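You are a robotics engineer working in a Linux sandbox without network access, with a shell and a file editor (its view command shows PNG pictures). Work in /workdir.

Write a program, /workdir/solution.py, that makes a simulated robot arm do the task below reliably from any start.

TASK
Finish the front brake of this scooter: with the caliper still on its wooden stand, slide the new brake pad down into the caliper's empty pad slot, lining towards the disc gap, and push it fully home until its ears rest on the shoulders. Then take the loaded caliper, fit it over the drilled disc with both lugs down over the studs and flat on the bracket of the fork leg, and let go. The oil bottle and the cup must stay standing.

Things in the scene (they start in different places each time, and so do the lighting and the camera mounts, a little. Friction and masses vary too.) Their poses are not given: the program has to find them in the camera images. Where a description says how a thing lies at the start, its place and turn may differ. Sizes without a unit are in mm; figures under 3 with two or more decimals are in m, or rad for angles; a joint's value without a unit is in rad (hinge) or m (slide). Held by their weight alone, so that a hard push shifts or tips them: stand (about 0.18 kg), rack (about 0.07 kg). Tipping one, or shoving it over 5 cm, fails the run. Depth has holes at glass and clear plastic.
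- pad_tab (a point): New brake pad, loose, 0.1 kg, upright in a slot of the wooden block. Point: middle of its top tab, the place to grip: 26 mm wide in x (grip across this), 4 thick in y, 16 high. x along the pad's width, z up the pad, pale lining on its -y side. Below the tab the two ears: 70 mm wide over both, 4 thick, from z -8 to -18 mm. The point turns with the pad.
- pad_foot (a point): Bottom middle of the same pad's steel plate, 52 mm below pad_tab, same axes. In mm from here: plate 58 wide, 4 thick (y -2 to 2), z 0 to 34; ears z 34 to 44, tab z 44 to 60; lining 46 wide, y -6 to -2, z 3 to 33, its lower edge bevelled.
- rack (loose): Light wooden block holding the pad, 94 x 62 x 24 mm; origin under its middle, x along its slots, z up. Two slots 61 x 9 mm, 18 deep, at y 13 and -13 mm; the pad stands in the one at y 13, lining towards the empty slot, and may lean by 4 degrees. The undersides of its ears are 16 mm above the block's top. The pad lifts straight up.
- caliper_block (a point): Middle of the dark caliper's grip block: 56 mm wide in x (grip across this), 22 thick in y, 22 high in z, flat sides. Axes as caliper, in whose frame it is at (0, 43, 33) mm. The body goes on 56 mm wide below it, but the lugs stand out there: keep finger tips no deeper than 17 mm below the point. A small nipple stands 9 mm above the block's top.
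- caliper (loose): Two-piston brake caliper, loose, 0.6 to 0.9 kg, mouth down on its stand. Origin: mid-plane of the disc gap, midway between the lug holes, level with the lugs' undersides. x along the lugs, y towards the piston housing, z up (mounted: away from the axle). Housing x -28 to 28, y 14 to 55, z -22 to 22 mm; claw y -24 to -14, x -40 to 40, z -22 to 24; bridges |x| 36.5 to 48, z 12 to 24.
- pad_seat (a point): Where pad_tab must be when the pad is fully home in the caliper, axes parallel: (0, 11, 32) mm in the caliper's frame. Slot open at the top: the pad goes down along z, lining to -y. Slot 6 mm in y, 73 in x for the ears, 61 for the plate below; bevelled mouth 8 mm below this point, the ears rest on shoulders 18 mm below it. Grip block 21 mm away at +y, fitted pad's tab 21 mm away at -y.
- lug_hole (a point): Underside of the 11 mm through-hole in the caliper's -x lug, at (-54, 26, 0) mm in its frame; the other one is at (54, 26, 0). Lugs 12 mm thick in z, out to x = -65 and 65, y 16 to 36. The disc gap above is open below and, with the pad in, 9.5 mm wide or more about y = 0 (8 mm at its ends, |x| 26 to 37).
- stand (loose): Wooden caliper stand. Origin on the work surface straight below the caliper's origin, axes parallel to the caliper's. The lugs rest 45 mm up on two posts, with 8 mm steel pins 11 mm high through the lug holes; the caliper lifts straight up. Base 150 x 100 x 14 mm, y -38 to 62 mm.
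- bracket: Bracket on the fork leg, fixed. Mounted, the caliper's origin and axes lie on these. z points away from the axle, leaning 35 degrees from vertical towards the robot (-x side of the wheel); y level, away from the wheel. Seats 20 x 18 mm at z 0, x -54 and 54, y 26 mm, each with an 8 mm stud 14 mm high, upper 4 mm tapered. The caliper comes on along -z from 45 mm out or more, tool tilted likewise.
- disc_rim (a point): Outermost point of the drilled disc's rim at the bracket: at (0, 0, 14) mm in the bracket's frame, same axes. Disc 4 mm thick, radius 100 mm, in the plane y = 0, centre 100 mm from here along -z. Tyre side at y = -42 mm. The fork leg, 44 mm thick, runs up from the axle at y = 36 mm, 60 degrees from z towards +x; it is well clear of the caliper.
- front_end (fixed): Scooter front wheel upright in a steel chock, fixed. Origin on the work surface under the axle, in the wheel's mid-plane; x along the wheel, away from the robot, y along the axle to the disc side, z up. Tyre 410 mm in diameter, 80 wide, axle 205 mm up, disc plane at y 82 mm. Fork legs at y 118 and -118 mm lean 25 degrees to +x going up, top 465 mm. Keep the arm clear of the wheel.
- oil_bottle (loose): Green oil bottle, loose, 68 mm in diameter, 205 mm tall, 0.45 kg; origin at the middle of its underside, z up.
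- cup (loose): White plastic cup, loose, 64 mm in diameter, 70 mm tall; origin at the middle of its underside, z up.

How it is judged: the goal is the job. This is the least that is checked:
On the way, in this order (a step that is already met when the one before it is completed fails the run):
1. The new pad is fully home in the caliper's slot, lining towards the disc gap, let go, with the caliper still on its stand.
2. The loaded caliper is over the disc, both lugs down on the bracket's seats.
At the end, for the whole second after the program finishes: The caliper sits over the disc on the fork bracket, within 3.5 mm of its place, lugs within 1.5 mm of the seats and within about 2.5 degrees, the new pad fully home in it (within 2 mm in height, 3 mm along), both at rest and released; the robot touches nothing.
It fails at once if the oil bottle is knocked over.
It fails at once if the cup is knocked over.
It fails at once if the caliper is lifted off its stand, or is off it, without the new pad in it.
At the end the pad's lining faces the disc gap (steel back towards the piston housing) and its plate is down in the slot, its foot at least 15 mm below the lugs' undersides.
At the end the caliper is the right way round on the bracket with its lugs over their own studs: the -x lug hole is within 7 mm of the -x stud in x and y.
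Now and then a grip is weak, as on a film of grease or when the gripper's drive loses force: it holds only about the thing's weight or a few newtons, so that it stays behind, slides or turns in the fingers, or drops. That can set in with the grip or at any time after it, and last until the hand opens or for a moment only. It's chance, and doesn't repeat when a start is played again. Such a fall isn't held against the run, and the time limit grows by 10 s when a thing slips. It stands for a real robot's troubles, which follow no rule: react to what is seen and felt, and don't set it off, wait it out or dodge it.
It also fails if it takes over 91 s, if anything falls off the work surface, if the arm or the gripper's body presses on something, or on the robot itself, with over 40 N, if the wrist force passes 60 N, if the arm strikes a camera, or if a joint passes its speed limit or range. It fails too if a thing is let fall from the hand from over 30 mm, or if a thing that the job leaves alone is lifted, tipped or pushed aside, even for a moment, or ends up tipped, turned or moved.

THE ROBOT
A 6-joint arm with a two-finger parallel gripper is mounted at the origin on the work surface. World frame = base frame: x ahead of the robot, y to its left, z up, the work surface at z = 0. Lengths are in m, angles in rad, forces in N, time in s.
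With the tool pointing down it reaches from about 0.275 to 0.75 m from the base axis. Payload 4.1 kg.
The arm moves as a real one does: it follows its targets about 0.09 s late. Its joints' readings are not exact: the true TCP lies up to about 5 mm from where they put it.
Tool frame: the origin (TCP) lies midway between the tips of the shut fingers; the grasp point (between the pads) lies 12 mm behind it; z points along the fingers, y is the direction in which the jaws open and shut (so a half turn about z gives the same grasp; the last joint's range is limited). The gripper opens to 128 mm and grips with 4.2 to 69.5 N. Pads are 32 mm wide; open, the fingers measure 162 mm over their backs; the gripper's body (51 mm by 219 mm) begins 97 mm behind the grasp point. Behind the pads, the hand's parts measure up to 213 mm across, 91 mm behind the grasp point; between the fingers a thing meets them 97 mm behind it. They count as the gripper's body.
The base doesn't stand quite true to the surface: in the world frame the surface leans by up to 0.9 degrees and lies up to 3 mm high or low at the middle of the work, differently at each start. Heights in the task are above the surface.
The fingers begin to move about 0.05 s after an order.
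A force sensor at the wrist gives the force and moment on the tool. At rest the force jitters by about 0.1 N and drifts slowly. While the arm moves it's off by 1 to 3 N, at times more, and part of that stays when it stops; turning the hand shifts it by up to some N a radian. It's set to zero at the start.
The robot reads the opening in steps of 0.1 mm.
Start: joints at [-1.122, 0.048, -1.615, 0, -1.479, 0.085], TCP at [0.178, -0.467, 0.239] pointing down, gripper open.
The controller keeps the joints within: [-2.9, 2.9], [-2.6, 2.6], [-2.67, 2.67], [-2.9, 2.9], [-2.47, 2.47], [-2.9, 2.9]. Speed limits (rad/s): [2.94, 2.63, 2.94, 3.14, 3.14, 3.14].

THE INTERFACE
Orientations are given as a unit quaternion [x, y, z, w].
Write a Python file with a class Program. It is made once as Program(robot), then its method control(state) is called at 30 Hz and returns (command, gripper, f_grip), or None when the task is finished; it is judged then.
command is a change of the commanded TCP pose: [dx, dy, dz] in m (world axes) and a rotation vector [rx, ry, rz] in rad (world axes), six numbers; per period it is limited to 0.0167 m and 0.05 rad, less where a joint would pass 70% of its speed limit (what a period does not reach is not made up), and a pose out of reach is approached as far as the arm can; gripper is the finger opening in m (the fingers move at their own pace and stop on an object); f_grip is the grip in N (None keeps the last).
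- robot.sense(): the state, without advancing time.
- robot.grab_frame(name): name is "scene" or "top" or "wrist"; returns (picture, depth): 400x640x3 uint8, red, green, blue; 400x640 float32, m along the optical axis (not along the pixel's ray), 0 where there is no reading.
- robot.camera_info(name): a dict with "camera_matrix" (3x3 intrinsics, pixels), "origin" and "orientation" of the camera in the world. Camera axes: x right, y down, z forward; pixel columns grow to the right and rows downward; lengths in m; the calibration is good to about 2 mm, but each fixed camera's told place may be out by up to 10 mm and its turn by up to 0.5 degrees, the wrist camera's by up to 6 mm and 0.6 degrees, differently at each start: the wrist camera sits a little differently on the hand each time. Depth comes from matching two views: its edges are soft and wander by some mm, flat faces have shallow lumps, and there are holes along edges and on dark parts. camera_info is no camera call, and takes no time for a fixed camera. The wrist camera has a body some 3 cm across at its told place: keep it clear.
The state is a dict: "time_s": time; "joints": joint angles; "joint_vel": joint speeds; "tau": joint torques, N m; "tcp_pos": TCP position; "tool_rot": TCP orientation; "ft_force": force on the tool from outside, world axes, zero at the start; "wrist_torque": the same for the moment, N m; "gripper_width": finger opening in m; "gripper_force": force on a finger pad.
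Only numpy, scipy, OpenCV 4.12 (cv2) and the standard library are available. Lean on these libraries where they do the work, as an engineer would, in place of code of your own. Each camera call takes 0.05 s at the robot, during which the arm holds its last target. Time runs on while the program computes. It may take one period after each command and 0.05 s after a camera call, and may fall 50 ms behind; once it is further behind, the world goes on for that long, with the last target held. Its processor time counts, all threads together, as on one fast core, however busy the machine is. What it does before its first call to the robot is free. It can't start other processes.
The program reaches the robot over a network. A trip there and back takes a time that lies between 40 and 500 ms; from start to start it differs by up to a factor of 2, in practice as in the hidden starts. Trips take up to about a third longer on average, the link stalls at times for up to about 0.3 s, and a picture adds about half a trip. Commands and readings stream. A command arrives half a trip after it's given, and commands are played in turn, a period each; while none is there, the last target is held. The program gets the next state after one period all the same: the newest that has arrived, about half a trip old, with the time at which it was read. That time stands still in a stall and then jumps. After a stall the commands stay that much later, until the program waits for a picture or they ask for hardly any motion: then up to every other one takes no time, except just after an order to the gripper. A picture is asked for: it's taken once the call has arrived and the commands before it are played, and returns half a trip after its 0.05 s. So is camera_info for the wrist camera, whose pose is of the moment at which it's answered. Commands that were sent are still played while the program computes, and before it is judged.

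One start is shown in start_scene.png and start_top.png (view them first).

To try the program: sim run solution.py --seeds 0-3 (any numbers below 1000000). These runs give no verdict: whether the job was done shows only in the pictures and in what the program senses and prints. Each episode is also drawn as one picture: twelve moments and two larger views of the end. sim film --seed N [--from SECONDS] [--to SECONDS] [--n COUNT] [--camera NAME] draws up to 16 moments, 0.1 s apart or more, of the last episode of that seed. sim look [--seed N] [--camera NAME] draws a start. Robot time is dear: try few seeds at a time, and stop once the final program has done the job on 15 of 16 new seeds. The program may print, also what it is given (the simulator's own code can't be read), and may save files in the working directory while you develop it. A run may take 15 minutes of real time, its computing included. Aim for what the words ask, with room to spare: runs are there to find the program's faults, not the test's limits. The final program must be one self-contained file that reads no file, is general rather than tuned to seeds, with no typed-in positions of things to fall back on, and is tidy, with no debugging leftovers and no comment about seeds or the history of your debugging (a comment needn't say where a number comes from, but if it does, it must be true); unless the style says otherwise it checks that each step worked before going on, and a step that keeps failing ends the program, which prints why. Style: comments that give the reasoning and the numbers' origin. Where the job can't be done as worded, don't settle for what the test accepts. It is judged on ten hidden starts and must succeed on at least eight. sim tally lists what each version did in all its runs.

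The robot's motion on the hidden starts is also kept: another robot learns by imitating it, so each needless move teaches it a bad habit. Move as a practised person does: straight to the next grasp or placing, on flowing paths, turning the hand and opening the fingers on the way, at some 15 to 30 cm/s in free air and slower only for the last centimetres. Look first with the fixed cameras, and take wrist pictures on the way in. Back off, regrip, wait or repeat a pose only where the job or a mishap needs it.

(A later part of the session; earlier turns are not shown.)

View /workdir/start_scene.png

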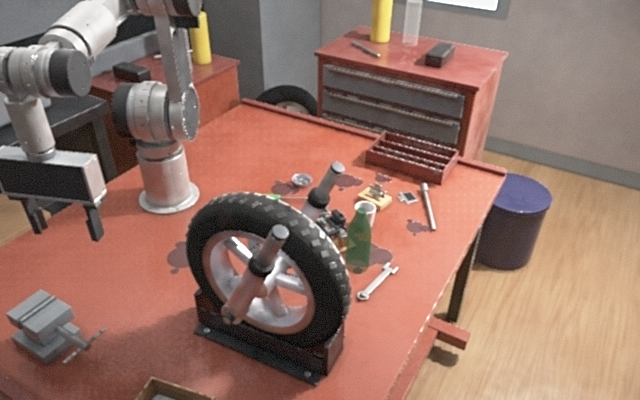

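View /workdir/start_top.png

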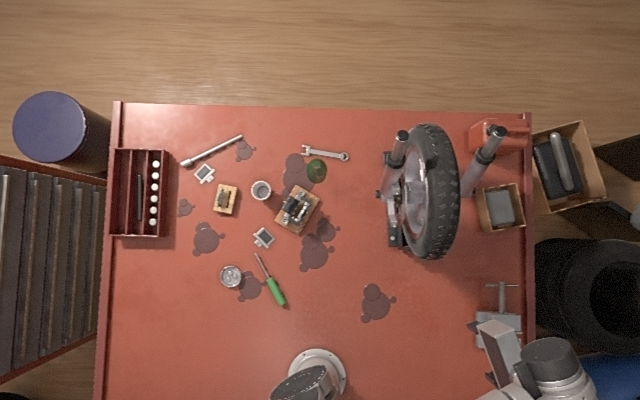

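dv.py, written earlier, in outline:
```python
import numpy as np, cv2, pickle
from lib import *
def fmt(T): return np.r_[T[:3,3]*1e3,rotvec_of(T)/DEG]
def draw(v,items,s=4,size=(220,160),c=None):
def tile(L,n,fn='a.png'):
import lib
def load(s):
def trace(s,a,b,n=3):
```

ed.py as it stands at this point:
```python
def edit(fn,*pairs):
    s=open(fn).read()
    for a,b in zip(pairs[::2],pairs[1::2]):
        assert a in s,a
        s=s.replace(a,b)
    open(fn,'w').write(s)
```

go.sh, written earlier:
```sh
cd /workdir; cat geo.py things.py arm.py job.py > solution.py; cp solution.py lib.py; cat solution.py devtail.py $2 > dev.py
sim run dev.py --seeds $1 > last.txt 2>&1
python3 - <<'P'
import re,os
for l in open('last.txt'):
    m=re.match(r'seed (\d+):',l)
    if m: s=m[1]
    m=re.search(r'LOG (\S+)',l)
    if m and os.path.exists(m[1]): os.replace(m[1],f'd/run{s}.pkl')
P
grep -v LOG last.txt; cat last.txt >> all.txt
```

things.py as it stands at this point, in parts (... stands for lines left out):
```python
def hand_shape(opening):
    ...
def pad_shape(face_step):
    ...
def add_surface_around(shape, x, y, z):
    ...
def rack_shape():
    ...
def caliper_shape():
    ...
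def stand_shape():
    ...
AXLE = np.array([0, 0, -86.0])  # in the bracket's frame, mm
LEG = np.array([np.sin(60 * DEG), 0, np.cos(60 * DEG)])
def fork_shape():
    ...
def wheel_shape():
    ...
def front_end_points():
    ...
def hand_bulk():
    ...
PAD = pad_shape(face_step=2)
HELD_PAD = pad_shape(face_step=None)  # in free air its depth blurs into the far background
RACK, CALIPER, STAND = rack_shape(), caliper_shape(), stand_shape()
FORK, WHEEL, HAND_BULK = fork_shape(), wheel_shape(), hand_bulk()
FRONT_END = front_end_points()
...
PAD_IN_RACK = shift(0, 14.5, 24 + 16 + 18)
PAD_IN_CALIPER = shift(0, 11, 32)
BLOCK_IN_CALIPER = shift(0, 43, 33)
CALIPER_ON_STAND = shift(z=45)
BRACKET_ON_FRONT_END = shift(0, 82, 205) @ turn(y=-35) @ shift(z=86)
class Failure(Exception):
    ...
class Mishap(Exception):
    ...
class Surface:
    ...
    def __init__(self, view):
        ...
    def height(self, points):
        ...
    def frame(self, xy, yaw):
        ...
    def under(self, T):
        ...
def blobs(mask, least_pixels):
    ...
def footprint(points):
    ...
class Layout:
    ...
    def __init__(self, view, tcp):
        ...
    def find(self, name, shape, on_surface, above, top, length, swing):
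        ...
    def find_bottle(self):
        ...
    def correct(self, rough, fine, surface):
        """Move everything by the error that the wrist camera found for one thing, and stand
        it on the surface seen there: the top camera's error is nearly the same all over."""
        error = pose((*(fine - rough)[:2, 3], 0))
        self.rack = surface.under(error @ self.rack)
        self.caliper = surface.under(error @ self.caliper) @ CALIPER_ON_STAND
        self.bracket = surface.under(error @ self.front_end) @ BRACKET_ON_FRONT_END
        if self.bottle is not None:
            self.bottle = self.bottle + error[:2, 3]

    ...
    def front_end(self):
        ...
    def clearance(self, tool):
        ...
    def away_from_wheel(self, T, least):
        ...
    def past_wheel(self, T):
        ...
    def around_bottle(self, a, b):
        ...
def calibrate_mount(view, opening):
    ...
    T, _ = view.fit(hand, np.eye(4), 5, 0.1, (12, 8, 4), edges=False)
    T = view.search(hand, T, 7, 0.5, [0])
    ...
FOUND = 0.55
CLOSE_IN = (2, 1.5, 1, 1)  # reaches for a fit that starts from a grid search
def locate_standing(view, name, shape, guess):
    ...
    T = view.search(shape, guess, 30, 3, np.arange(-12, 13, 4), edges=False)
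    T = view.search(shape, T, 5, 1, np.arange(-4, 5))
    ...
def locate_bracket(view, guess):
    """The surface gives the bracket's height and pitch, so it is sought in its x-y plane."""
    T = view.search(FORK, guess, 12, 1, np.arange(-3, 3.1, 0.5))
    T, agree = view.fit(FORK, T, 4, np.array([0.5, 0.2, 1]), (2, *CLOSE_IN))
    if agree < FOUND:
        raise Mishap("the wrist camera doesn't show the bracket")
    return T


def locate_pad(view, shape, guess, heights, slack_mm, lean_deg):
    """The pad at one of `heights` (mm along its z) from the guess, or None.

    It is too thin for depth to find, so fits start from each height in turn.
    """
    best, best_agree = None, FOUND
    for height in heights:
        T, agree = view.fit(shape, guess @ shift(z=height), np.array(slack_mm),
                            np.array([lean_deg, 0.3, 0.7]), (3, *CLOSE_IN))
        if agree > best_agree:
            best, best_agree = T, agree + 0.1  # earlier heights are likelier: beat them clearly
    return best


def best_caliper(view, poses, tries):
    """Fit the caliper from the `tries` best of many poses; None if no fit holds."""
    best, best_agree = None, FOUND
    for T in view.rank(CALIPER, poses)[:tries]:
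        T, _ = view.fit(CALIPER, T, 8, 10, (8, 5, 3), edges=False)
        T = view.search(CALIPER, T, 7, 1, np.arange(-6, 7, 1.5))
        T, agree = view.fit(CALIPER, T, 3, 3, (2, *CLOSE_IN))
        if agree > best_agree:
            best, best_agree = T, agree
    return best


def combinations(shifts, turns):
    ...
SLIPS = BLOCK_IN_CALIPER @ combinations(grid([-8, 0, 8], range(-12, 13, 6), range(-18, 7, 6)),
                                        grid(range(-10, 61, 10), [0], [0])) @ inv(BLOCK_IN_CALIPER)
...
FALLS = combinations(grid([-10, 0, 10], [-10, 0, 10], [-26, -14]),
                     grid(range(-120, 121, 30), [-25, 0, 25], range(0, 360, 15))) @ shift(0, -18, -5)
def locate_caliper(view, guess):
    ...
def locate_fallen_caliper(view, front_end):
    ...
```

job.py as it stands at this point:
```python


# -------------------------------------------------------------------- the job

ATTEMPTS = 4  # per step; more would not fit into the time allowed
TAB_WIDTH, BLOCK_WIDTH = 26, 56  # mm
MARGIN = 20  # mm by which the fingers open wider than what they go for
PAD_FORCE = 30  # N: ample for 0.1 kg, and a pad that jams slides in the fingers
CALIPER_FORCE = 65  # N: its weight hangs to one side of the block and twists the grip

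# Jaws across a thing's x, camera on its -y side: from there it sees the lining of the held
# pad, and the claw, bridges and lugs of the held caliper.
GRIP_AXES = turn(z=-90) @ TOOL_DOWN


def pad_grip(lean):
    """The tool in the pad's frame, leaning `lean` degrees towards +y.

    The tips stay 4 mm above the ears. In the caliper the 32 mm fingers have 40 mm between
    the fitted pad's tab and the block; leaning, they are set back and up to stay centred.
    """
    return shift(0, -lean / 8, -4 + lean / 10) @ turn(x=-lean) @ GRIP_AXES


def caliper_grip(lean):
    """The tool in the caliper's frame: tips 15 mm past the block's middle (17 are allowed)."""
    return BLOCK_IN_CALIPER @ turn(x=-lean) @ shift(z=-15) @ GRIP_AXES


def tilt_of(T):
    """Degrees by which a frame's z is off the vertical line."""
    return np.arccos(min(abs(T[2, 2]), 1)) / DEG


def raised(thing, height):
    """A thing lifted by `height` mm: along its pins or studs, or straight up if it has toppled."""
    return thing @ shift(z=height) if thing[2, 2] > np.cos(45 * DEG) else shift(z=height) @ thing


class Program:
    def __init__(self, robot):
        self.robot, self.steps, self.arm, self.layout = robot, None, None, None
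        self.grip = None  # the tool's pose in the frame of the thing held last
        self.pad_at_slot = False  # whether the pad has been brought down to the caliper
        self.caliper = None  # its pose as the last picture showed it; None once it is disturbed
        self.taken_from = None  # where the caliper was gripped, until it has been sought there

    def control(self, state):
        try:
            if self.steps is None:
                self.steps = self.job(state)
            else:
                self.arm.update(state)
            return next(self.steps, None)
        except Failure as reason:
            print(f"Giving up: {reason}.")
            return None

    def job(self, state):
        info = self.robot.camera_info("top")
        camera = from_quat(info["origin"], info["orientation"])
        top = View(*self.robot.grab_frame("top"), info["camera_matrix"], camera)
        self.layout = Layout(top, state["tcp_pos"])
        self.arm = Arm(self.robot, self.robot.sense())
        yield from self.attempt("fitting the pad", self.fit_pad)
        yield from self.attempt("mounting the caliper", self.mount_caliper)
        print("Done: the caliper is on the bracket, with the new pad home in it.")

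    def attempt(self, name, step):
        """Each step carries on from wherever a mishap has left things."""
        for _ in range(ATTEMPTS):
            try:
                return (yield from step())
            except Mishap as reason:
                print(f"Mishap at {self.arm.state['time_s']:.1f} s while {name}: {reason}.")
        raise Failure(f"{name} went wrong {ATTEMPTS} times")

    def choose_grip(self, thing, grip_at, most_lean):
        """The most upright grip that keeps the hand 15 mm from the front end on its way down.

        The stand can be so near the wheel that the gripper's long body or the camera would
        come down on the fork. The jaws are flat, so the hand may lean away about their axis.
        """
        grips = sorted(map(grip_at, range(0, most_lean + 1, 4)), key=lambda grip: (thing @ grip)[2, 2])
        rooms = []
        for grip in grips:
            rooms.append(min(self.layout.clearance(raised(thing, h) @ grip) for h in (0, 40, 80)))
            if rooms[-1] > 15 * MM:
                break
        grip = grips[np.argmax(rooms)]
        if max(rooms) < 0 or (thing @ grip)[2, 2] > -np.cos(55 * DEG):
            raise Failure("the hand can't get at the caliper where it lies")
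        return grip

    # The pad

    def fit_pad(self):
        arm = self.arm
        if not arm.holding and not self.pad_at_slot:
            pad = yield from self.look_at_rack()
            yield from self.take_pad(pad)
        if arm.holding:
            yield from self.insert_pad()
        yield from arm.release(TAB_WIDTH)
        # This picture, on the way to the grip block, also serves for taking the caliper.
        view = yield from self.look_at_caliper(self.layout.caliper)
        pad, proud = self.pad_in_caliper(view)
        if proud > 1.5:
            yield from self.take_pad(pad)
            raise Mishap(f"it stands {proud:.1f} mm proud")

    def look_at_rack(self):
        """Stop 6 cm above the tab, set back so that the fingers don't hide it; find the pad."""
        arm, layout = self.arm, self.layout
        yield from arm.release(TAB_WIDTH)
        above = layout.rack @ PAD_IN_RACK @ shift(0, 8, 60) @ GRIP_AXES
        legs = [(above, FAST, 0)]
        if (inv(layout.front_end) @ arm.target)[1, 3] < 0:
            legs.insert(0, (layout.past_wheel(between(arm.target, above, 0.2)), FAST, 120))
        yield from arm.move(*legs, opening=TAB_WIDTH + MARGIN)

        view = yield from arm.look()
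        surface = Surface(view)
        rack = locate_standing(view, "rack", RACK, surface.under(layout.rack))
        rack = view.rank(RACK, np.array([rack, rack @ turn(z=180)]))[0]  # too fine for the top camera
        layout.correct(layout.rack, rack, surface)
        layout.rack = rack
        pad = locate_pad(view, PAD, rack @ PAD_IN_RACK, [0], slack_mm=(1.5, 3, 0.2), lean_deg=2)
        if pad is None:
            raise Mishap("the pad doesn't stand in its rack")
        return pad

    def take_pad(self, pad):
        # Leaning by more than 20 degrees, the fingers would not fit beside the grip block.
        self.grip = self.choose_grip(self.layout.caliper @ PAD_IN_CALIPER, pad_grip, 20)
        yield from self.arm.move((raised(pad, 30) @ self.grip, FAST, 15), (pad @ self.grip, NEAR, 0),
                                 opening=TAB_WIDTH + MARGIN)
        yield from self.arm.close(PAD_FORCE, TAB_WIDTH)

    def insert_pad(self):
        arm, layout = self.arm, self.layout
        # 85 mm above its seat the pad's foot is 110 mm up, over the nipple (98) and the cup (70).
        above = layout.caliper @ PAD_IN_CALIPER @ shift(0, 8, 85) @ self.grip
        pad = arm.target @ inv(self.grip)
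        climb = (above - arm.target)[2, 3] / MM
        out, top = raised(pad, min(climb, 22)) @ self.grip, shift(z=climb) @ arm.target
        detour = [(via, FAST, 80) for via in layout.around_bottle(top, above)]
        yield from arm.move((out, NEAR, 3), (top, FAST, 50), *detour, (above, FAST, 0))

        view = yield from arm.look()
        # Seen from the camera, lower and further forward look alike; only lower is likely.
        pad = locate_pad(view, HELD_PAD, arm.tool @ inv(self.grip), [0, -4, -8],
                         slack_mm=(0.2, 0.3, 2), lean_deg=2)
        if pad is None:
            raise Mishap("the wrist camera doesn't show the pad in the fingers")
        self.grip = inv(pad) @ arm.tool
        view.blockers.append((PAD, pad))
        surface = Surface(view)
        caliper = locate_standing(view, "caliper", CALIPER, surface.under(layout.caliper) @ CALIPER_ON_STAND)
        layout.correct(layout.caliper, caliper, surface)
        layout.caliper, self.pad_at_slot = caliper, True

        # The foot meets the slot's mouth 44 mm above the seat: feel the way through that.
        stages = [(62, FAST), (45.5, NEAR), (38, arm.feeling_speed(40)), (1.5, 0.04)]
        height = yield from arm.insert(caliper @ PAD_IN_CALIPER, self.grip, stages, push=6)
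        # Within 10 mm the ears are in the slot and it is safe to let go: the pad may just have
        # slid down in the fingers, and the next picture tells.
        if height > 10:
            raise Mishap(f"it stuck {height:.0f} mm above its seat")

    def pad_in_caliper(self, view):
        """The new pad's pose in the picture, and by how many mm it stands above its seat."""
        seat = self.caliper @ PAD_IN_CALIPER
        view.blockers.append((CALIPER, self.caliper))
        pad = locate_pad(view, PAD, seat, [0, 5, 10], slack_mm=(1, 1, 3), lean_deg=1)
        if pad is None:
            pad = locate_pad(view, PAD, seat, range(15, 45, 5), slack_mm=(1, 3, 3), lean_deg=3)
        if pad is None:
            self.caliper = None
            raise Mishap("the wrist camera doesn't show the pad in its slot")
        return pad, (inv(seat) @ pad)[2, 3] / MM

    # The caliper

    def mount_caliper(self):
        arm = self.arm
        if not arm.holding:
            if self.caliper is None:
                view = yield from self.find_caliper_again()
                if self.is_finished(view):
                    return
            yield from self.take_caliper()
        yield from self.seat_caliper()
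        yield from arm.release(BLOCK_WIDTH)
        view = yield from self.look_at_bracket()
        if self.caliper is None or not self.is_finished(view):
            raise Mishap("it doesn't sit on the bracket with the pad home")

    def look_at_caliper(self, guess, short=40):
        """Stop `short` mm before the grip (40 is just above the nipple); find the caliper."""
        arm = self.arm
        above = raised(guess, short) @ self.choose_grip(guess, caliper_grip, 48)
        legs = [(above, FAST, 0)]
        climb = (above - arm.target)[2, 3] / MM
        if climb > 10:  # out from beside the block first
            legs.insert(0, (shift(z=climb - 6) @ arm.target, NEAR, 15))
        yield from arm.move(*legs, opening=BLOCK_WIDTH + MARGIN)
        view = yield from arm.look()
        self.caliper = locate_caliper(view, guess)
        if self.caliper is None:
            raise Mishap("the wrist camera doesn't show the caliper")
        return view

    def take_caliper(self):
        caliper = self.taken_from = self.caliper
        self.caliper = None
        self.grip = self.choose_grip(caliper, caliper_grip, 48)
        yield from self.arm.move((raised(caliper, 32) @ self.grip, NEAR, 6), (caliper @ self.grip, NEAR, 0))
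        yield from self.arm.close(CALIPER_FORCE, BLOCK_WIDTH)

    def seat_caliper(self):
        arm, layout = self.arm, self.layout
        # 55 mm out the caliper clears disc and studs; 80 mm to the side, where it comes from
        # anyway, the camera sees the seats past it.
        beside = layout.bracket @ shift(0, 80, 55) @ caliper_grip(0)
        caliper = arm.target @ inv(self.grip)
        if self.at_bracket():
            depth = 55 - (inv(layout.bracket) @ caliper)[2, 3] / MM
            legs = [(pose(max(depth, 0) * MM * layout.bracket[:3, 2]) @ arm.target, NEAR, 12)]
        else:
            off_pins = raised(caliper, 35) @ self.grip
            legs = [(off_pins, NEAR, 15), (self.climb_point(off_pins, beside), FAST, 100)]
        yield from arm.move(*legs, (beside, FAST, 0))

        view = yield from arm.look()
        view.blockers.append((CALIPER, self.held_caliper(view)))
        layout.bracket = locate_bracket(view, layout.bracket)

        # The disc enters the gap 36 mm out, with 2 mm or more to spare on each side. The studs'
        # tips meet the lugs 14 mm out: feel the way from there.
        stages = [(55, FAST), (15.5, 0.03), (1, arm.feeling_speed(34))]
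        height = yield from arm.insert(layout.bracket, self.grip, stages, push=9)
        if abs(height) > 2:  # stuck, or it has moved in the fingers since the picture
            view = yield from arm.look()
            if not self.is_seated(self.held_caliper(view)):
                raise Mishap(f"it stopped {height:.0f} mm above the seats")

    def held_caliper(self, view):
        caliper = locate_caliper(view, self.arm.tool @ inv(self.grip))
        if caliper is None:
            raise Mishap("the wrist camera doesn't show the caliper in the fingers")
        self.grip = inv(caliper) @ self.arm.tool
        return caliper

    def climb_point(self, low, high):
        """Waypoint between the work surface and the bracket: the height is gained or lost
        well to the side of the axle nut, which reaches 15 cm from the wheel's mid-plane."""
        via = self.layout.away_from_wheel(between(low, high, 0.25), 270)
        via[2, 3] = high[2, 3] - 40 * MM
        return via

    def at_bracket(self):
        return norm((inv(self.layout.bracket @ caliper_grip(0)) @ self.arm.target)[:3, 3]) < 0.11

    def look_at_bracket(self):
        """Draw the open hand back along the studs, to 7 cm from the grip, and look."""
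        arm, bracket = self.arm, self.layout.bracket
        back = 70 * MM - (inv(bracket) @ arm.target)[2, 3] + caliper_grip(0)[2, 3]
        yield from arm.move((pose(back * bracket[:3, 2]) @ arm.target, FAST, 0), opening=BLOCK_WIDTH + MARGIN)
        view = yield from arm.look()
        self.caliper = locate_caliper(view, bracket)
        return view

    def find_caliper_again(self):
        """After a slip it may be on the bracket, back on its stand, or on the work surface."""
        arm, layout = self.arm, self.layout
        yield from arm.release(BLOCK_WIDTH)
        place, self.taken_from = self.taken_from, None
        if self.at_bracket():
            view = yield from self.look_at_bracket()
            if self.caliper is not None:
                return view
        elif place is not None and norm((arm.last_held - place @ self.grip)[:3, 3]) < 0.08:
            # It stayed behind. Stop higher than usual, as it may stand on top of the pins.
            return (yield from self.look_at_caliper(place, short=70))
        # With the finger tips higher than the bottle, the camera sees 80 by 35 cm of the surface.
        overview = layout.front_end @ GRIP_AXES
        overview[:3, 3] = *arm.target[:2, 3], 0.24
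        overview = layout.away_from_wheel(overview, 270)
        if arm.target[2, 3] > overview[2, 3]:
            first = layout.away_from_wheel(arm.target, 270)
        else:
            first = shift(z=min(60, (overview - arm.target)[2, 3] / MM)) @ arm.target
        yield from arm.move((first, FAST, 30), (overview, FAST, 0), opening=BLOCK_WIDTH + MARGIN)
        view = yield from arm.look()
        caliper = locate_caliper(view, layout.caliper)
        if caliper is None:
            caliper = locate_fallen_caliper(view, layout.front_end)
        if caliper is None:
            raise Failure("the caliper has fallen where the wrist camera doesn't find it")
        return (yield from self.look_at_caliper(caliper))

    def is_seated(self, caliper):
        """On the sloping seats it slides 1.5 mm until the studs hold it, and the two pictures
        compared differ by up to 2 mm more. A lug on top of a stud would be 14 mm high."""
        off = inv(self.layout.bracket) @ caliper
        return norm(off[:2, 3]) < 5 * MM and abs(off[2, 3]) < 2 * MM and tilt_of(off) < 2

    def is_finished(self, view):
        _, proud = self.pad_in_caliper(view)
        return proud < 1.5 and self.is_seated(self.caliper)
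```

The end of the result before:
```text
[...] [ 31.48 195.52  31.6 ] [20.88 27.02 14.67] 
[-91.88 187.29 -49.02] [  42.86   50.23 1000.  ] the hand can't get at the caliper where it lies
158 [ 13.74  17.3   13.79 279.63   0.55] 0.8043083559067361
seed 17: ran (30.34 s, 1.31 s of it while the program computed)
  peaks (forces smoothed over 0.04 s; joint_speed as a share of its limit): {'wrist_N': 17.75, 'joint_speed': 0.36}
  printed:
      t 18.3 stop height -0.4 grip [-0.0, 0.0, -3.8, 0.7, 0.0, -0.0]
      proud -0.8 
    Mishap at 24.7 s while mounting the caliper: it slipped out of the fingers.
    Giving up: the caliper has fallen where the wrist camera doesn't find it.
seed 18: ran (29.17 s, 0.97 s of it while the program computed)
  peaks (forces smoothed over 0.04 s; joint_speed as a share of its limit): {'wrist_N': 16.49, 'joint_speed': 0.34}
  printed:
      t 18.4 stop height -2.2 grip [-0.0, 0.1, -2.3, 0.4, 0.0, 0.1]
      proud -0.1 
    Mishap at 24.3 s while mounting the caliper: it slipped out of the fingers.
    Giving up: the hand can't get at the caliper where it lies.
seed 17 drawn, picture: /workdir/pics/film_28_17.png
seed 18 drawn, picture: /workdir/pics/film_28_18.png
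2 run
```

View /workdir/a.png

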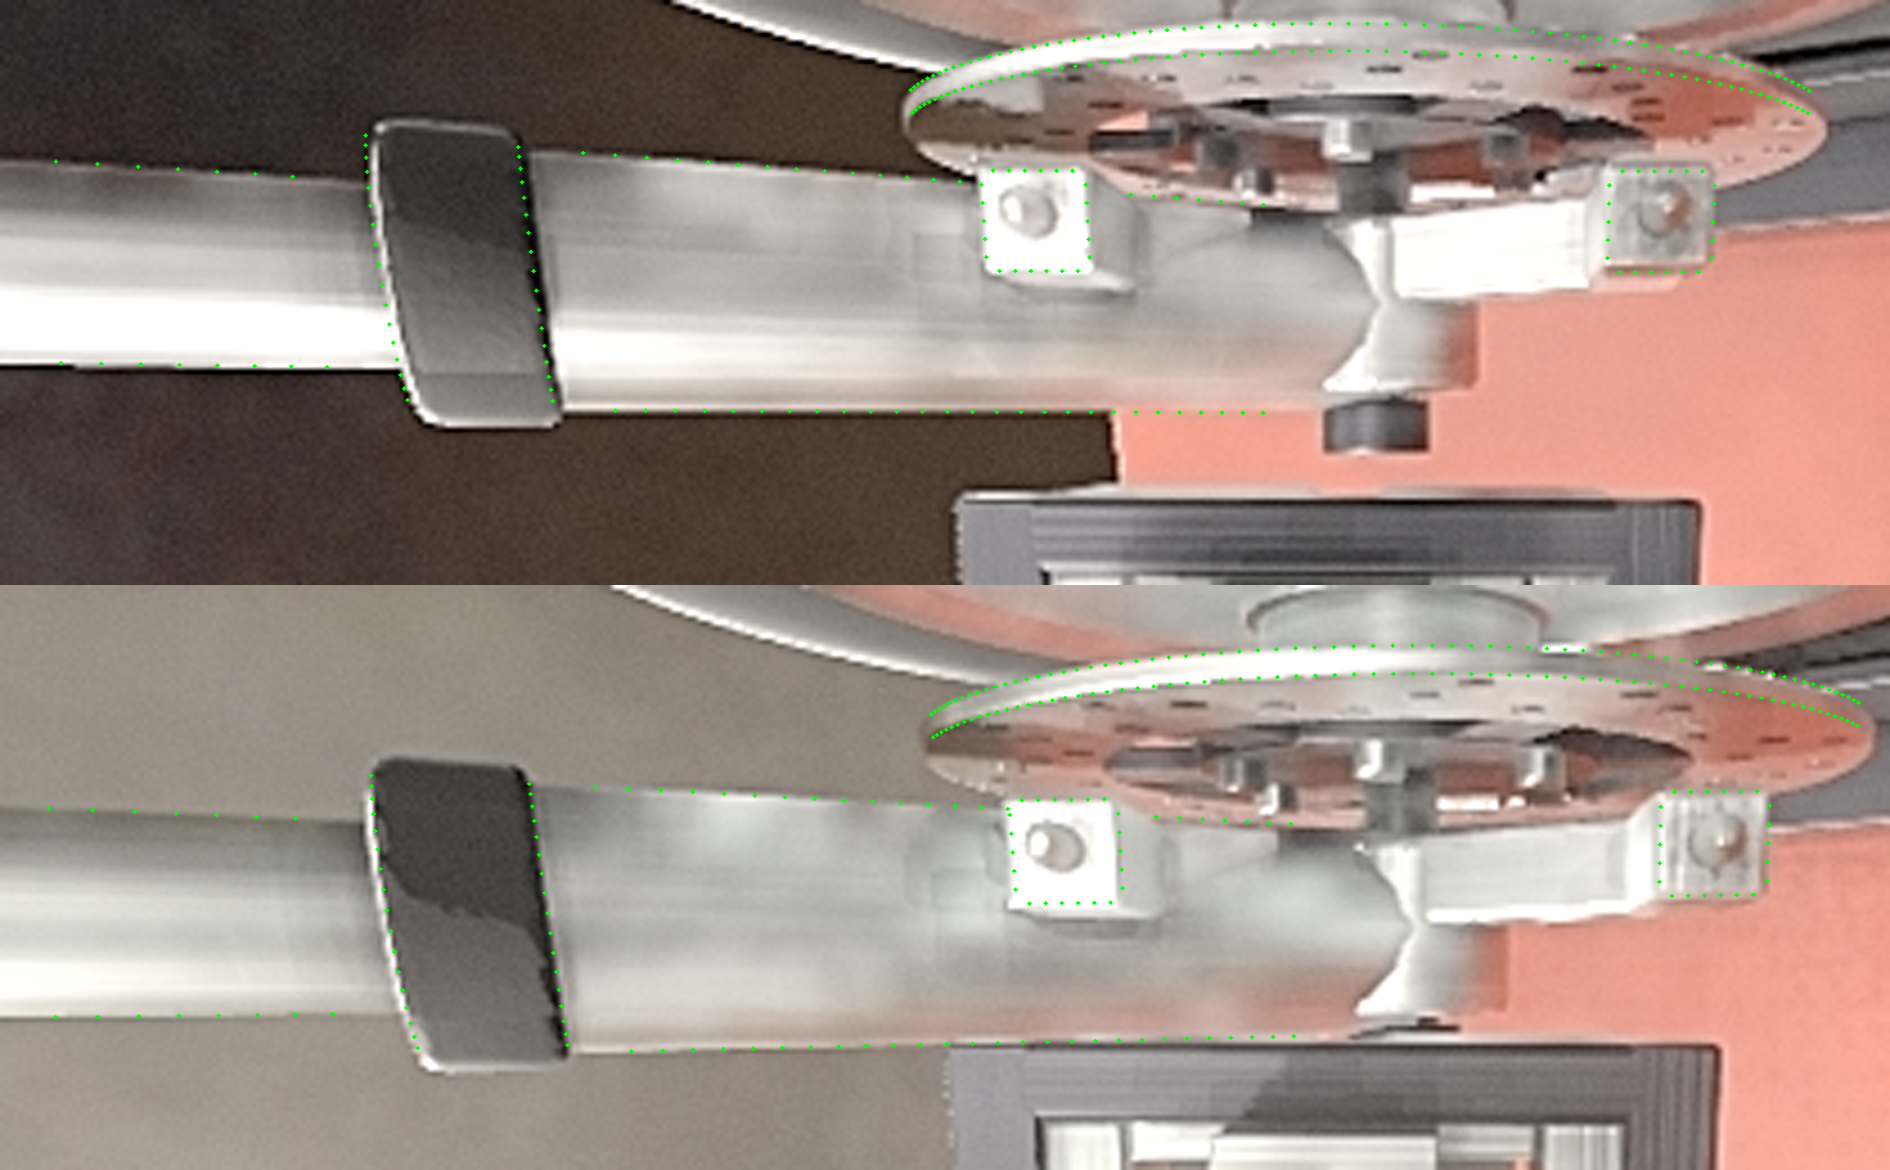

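```bash
cd /workdir; cat > t15.py <<'E'
from dv import *
import copy
F2=copy.copy(FORK); F2.faces=np.vstack([FORK.faces[:40],FORK.faces[40::4]])
for s in(0,1,2,3,4,5,6,7,8,9,10,11,12,13,14,15):
    L=load(s); i,_,B,_=[f for f in L['fits'] if f[1]=='FORK'][0]
    a,st=L['views'][i]; v=View(*a); C=[f for f in L['fits'] if f[1]=='CALIPER' and f[0]==i][0][2]; E=[f for f in L['fits'] if f[1]=='CALIPER'][-1][2]
    v.blockers=[(hand_shape(st['gripper_width']),from_quat(st['tcp_pos'],st['tool_rot'])),(CALIPER,C)]
    l=Layout(View(*L['views'][0][0]),np.array([.178,-.467,.239])); l.correct(l.caliper,[f for f in L['fits'] if f[1]=='CALIPER'][0][2],Surface(View(*L['views'][3][0])))
    T0=v.search(FORK,l.bracket,12,1,np.arange(-3,3.1,.5)); o=[]
    for F,r in((FORK,(2,2,1.5,1,1)),(FORK,(4,3,3,2,2,1.5,1,1)),(F2,(4,3,3,2,2,1.5,1,1))):
        T,ag=v.fit(F,T0,4,np.array([.5,.2,1]),r); o.append('%s %.2f'%(fmt(inv(T)@E)[[0,1,2,3,5]].round(1),ag))
    print(s,*o,fmt(inv(l.bracket)@T).round(1))
O=[]
for s in(17,18):
    L=load(s); v=View(*L['views'][-1][0]); f=sorted([f for f in L['fits'] if f[0]==len(L['views'])-1],key=lambda f:f[3]); print([round(x[3],2) for x in f],fmt(f[-1][2]))
    O.append(draw(v,[(CALIPER,f[-1][2])],2.8,(640,300),(320,150)))
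tile(O,1)
E
python3 t15.py
```

View /workdir/a.png

```text
0 [-2.5 -0.2 -0.2 -0.2 -0.4] 0.77 [-2.5 -0.2 -0.2 -0.2 -0.4] 0.76 [-2.5 -0.2 -0.2 -0.2 -0.4] 0.77 [ 3.9  0.6 -0.8  0.   0.   0.6]
1 [-1.1 -0.6 -0.   0.1  0.1] 0.75 [-1.  -0.6 -0.1  0.2  0.1] 0.75 [-1.2 -0.6  0.   0.2  0.1] 0.75 [-2.8  0.5  1.9  0.2  0.   1.1]
2 [-2.7  0.2  0.1  0.1 -0.5] 0.77 [-2.7  0.2  0.1  0.1 -0.5] 0.77 [-2.7  0.2 -0.   0.1 -0.5] 0.78 [ 2.6 -6.   0.9  0.1  0.   0.5]
3 [-1.8 -0.5  0.2 -0.4 -0.1] 0.75 [-1.8 -0.4  0.2 -0.4 -0.1] 0.74 [-1.8 -0.4  0.2 -0.5 -0.1] 0.76 [ 0.9 -3.4  0.5 -0.1 -0.   0.2]
4 [-2.5 -0.7 -0.2 -0.1 -0.1] 0.74 [-1.4 -0.8  0.2 -0.2 -0.1] 0.71 [-1.3 -0.8  0.  -0.1 -0.1] 0.72 [ 2.9 -3.1 -1.   0.4  0.   1.4]
5 [ 1.2 -0.1  0.1 -0.3 -0.4] 0.77 [ 1.1 -0.1  0.1 -0.3 -0.4] 0.77 [ 1.1 -0.1  0.1 -0.4 -0.4] 0.76 [ 1.9 -7.1  0.9  0.2  0.   1. ]
6 [-2.4 -0.2  0.  -0.4 -0.2] 0.79 [-2.4 -0.3  0.1 -0.4 -0.2] 0.79 [-2.4 -0.3  0.1 -0.4 -0.2] 0.78 [-1.   2.1  2.7 -0.1 -0.   0.2]
7 [-2.1 -0.2  0.4 -0.1 -0.4] 0.76 [-2.1 -0.3  0.3 -0.1 -0.4] 0.77 [-2.1 -0.3  0.2 -0.1 -0.4] 0.77 [ 3.  -0.6  0.7 -0.1 -0.   0.3]
8 [-2.7  0.  -0.1  0.1 -0.3] 0.82 [-2.7  0.  -0.1  0.2 -0.3] 0.83 [-2.7  0.  -0.   0.2 -0.3] 0.83 [4.1 4.7 1.9 0.  0.  0.7]
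9 [-2.  -0.3 -0.2 -0.1  0.1] 0.77 [-2.  -0.4 -0.3  0.   0.2] 0.74 [-2.  -0.4 -0.3  0.   0.2] 0.75 [-0.8 -2.9  2.2  0.4 -0.   1.2]
10 [-1.7 -1.1 -0.5 -0.3 -0.6] 0.76 [-0.7 -1.1  0.2 -0.3 -0.5] 0.73 [-0.8 -1.1  0.3 -0.3 -0.6] 0.73 [ 2.1 -4.2 -1.3  0.   0.   0.4]
11 [-2.3 -2.2 -0.7  0.2  0.6] 0.61 [-1.4 -0.9  0.1 -0.4  0. ] 0.83 [-2.2 -1.  -0.2 -0.4  0. ] 0.82 [  2.8 -14.1   0.   -0.1   0.    0.4]
12 [-1.6 -0.3  0.2 -0.2 -0.3] 0.82 [-1.6 -0.3  0.2 -0.2 -0.3] 0.82 [-1.7 -0.3  0.3 -0.2 -0.3] 0.82 [ 1.9 10.8 -0.3 -0.4 -0.  -0.1]
13 [-3.1 -0.4 -0.1  0.  -0.5] 0.83 [-3.1 -0.4 -0.1  0.  -0.5] 0.82 [-3.2 -0.4  0.1  0.  -0.5] 0.82 [-3.9  0.6  5.8  0.1  0.   0.9]
14 [-1.8 -0.8  0.1 -0.3 -0.6] 0.74 [-1.8 -0.8  0.1 -0.3 -0.6] 0.73 [-2.1 -0.8  0.4 -0.3 -0.6] 0.75 [-6.3  7.5  5.3  0.  -0.   0.4]
15 [-0.8 -0.9  0.5 -0.7 -0.2] 0.79 [-0.8 -0.9  0.5 -0.7 -0.2] 0.79 [-0.9 -0.9  0.5 -0.7 -0.2] 0.79 [0.2 1.1 0.6 0.1 0.  0.4]
[0.25, 0.27, 0.32, 0.33, 0.34, 0.35, 0.35, 0.35, 0.38, 0.39, 0.4, 0.42, 0.44] [504.14  31.99 -10.83  30.04   1.49   4.56]
[0.0, 0.0, 0.0, 0.36, 0.44, 0.49, 0.49, 0.5, 0.5, 0.53, 0.54, 0.6, 0.63] [ 476.13  197.05   10.41   14.31 -137.87  -55.36]
```

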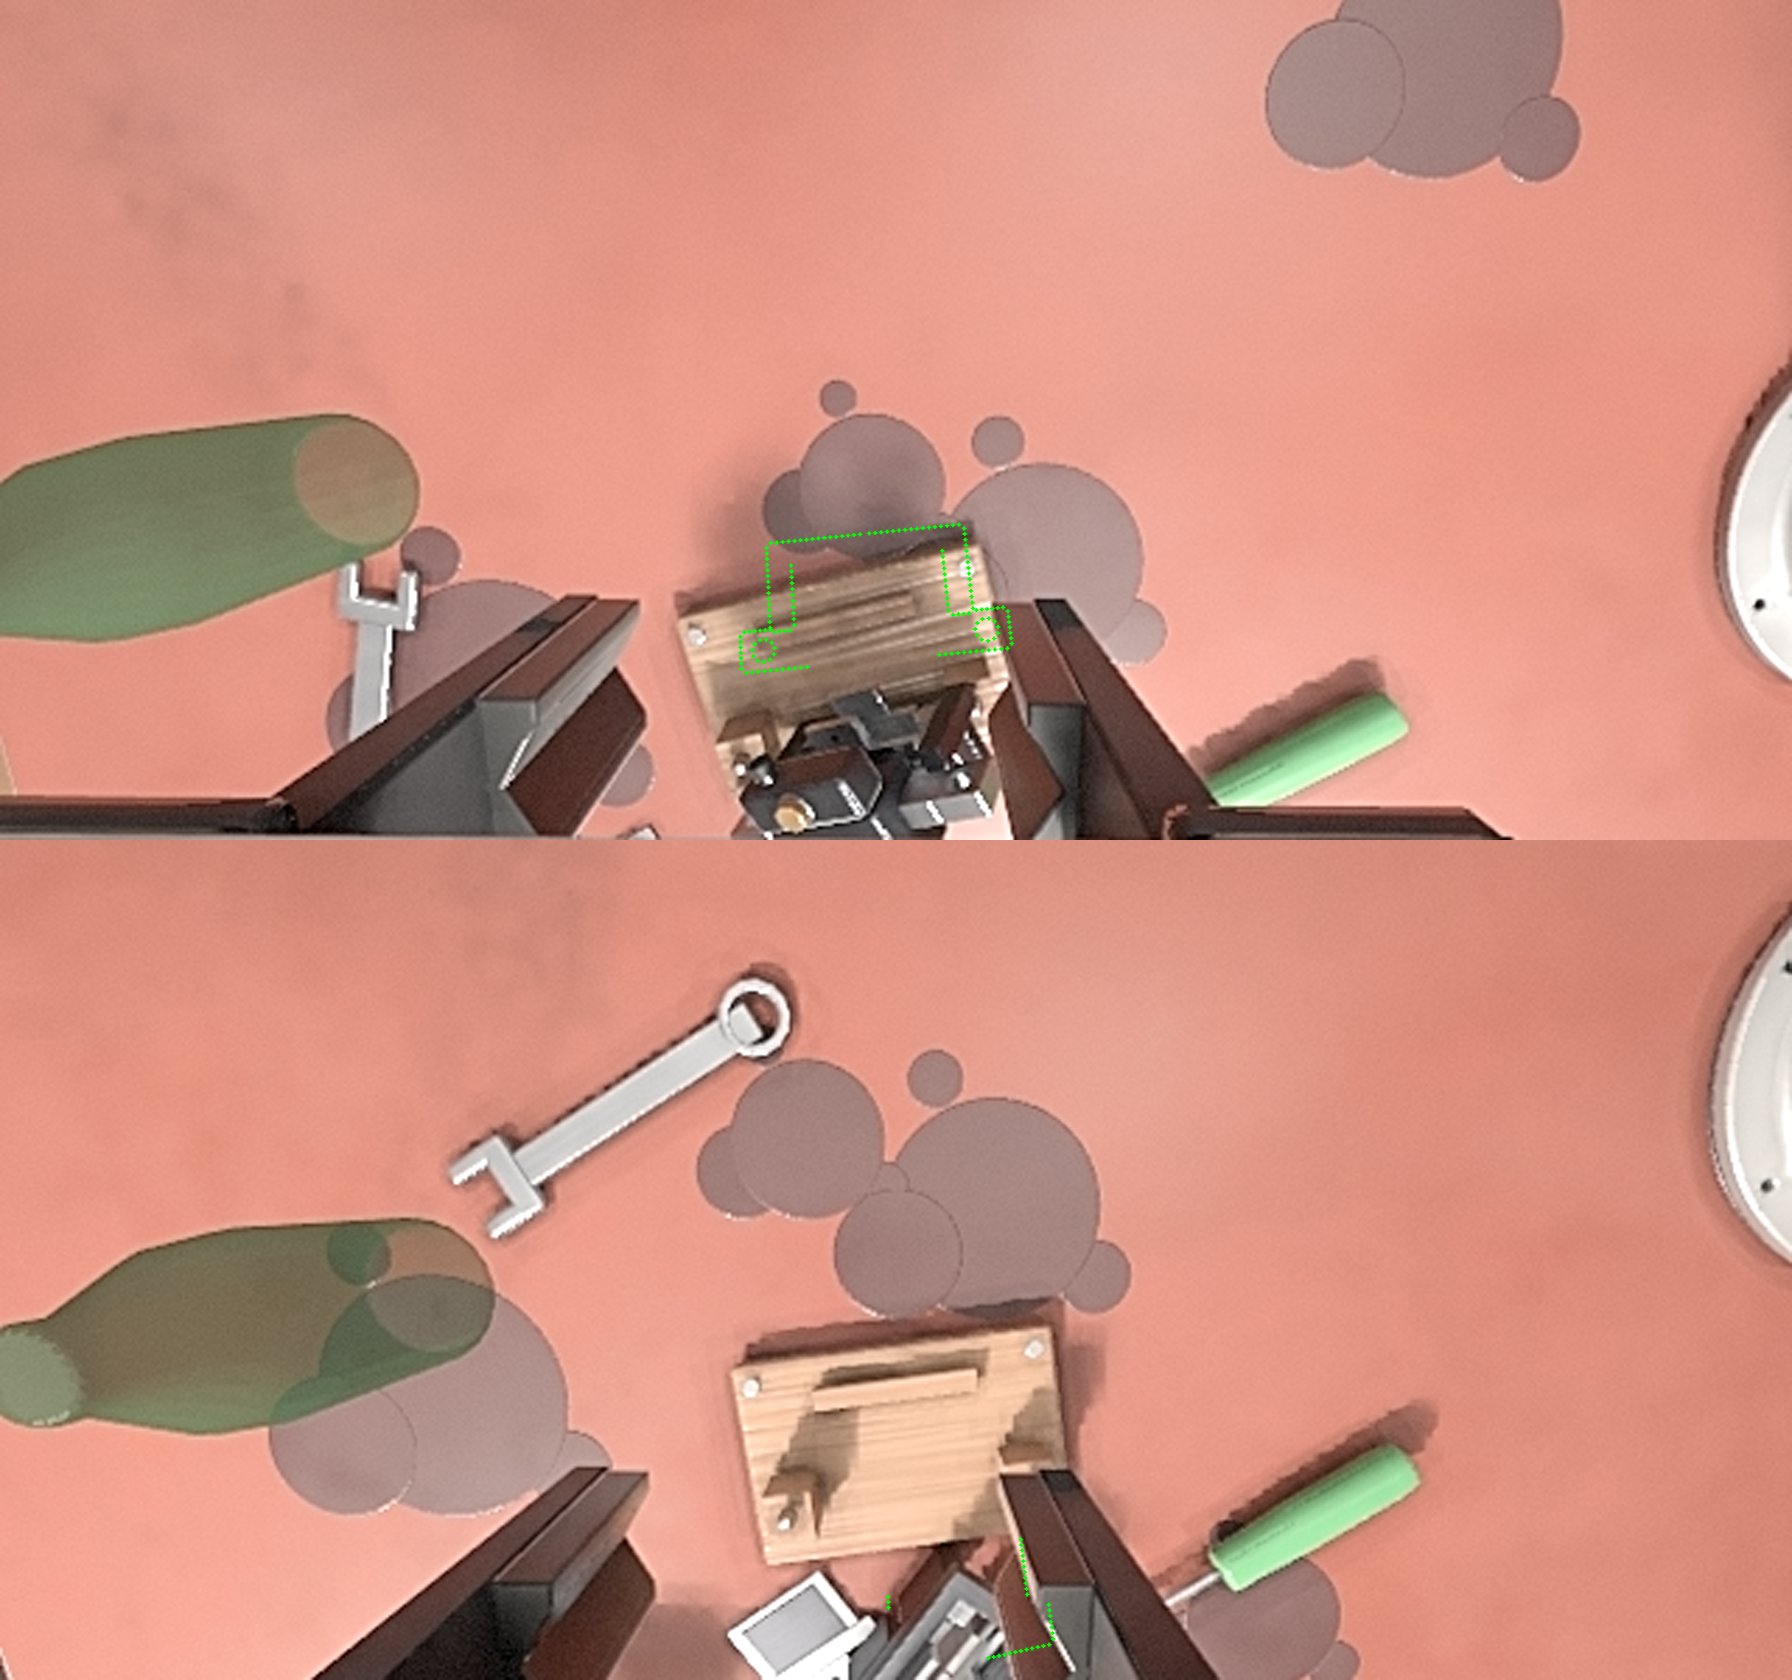

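```bash
cd /workdir; python3 - <<'E'
from ed import edit
edit('things.py','''    T = view.search(FORK, guess, 12, 1, np.arange(-3, 3.1, 0.5))
    T, agree = view.fit(FORK, T, 4, np.array([0.5, 0.2, 1]), (2, *CLOSE_IN))''','''    T = view.search(FORK, guess, 28, 2, np.arange(-2, 3))
    T = view.search(FORK, T, 6, 1, np.arange(-2, 2.1, 0.5))
    T, agree = view.fit(FORK, T, 4, np.array([0.5, 0.2, 1]), (4, 3, 3, 2, *CLOSE_IN))''',
'''        self.bracket = surface.under(error @ self.front_end) @ BRACKET_ON_FRONT_END
''','''        place = (error @ self.bracket)[:2, 3]  # seen up there; don't let a change of tilt move it
        self.bracket = surface.under(error @ self.front_end) @ BRACKET_ON_FRONT_END
        self.bracket[:2, 3] = place
''','''        if agree > best_agree:
            best, best_agree = T, agree
''','''        if agree > best_agree and len(view.visible(CALIPER, T, CALIPER.edges)) > len(CALIPER.edges) / 3:
            best, best_agree = T, agree
''')
edit('job.py','''        # With the finger tips higher than the bottle, the camera sees 80 by 35 cm of the surface.
        overview = layout.front_end @ GRIP_AXES
        overview[:3, 3] = *arm.target[:2, 3], 0.24
        overview = layout.away_from_wheel(overview, 270)
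''','''        # Look down on where it was lost: finger tips higher than the bottle, and 10 cm to the
        # side, which puts that place in the middle of what the hand leaves of the picture.
        overview = layout.front_end
        overview[:3, 3] = *arm.last_held[:2, 3], 0.26
        overview = layout.away_from_wheel(overview @ shift(y=100) @ GRIP_AXES, 270)
''')
E
cat geo.py things.py arm.py job.py > lib.py
cat > t16.py <<'E'
from dv import *
import time,sys
for s in sys.argv[1:]:
    L=load(s); i,_,B,_=[f for f in L['fits'] if f[1]=='FORK'][0]
    a,st=L['views'][i]; v=View(*a); C=[f for f in L['fits'] if f[1]=='CALIPER' and f[0]==i][0][2]; E=[f for f in L['fits'] if f[1]=='CALIPER'][-1][2]
    v.blockers=[(hand_shape(st['gripper_width']),from_quat(st['tcp_pos'],st['tool_rot'])),(CALIPER,C)]
    l=Layout(View(*L['views'][0][0]),np.array([.178,-.467,.239])); c=[f for f in L['fits'] if f[1]=='CALIPER'][0][2]; r=[f for f in L['fits'] if f[1]=='RACK' and f[0]==2][0][2]
    e=[(fmt(x)-fmt(y))[[0,1,5]].round(0) for x,y in((r,l.rack),(c,l.caliper),(B,l.bracket))]
    l.correct(l.caliper,c,Surface(View(*L['views'][3][0]))); t=time.process_time()
    print(s,*e,*[fmt(inv(locate_bracket(v,shift(x,y)@l.bracket))@E)[:3].round(1) for x,y in((0,0),(9,11),(-9,-10))],round((time.process_time()-t)/3,2))
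E
OMP_NUM_THREADS=1 python3 t16.py $(seq 0 16)
sh go.sh 17 inj1.py; sed 's/^ZDROP=.*/ZDROP=.085/' inj1.py > inj2.py; sh go.sh 18-19 inj2.py
```

```text
0 [-3. -6.  3.] [-6. -9.  2.] [-3. -7.  1.] [-2.5 -0.2 -0.2] [-2.5 -0.1 -0. ] [-2.4 -0.2 -0.2] 0.2
1 [ 12. -17.   5.] [ 10. -23.   3.] [  6. -19.   1.] [-1.  -0.6 -0.1] [-1.1 -0.5  0. ] [-2.1 -0.8 -0.7] 0.19
2 [-5. -7. -2.] [-7. -6. -0.] [-5. -8.  0.] [-2.7  0.2  0.1] [-2.7  0.2  0.1] [-2.7  0.2 -0. ] 0.18
3 [ 1.  2. -3.] [3. 4. 4.] [ 2.  3. -1.] [-1.8 -0.4  0.2] [-1.8 -0.4  0.3] [-1.8 -0.5  0.2] 0.19
4 [10. -4.  1.] [ 6. -6.  1.] [ 8. -6.  1.] [-1.4 -0.8  0.2] [-1.5 -0.8  0.2] [-1.4 -0.8  0.2] 0.19
5 [ 2. -6.  7.] [ 3. -4. -0.] [ 4. -8.  1.] [ 1.1 -0.1  0.1] [ 1.1 -0.1  0.2] [ 1.2 -0.2 -0. ] 0.19
seed 17: ran (31.12 s, 1.65 s of it while the program computed)
  peaks (forces smoothed over 0.04 s; joint_speed as a share of its limit): {'wrist_N': 17.04, 'joint_speed': 0.36}
  printed:
      t 18.3 stop height -0.6 grip [-0.0, 0.0, -3.8, 0.6, 0.0, -0.1]
      proud -0.5 
    Mishap at 24.8 s while mounting the caliper: it slipped out of the fingers.
    Giving up: the caliper has fallen where the wrist camera doesn't find it.
seed 17 drawn, picture: /workdir/pics/film_29_17.png
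1 run
seed 18: ran (29.63 s, 1.0 s of it while the program computed)
  peaks (forces smoothed over 0.04 s; joint_speed as a share of its limit): {'wrist_N': 15.54, 'joint_speed': 0.34}
  printed:
      t 18.7 stop height -2.1 grip [-0.0, 0.1, -2.3, 0.4, -0.0, 0.1]
      proud -0.8 
    Mishap at 24.4 s while mounting the caliper: it slipped out of the fingers.
    Giving up: the caliper has fallen where the wrist camera doesn't find it.
seed 19: ran (30.71 s, 1.12 s of it while the program computed)
  peaks (forces smoothed over 0.04 s; joint_speed as a share of its limit): {'wrist_N': 15.26, 'joint_speed': 0.3}
  printed:
      t 18.8 stop height -0.3 grip [-0.0, 0.0, -3.6, 0.2, 0.0, -0.1]
      proud -0.1 
    Mishap at 25.0 s while mounting the caliper: it slipped out of the fingers.
    Giving up: the caliper has fallen where the wrist camera doesn't find it.
seed 18 drawn, picture: /workdir/pics/film_31_18.png
seed 19 drawn, picture: /workdir/pics/film_31_19.png
2 run
Traceback (most recent call last):
  File "/workdir/t16.py", line 10, in <module>
    print(s,*e,*[fmt(inv(locate_bracket(v,shift(x,y)@l.bracket))@E)[:3].round(1) for x,y in((0,0),(9,11),(-9,-10))],round((time.process_time()-t)/3,2))
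                         ~~~~~~~~~~~~~~^^^^^^^^^^^^^^^^^^^^^^^^
  File "/workdir/lib.py", line 670, in locate_bracket
    raise Mishap("the wrist camera doesn't show the bracket")
lib.Mishap: the wrist camera doesn't show the bracket
```

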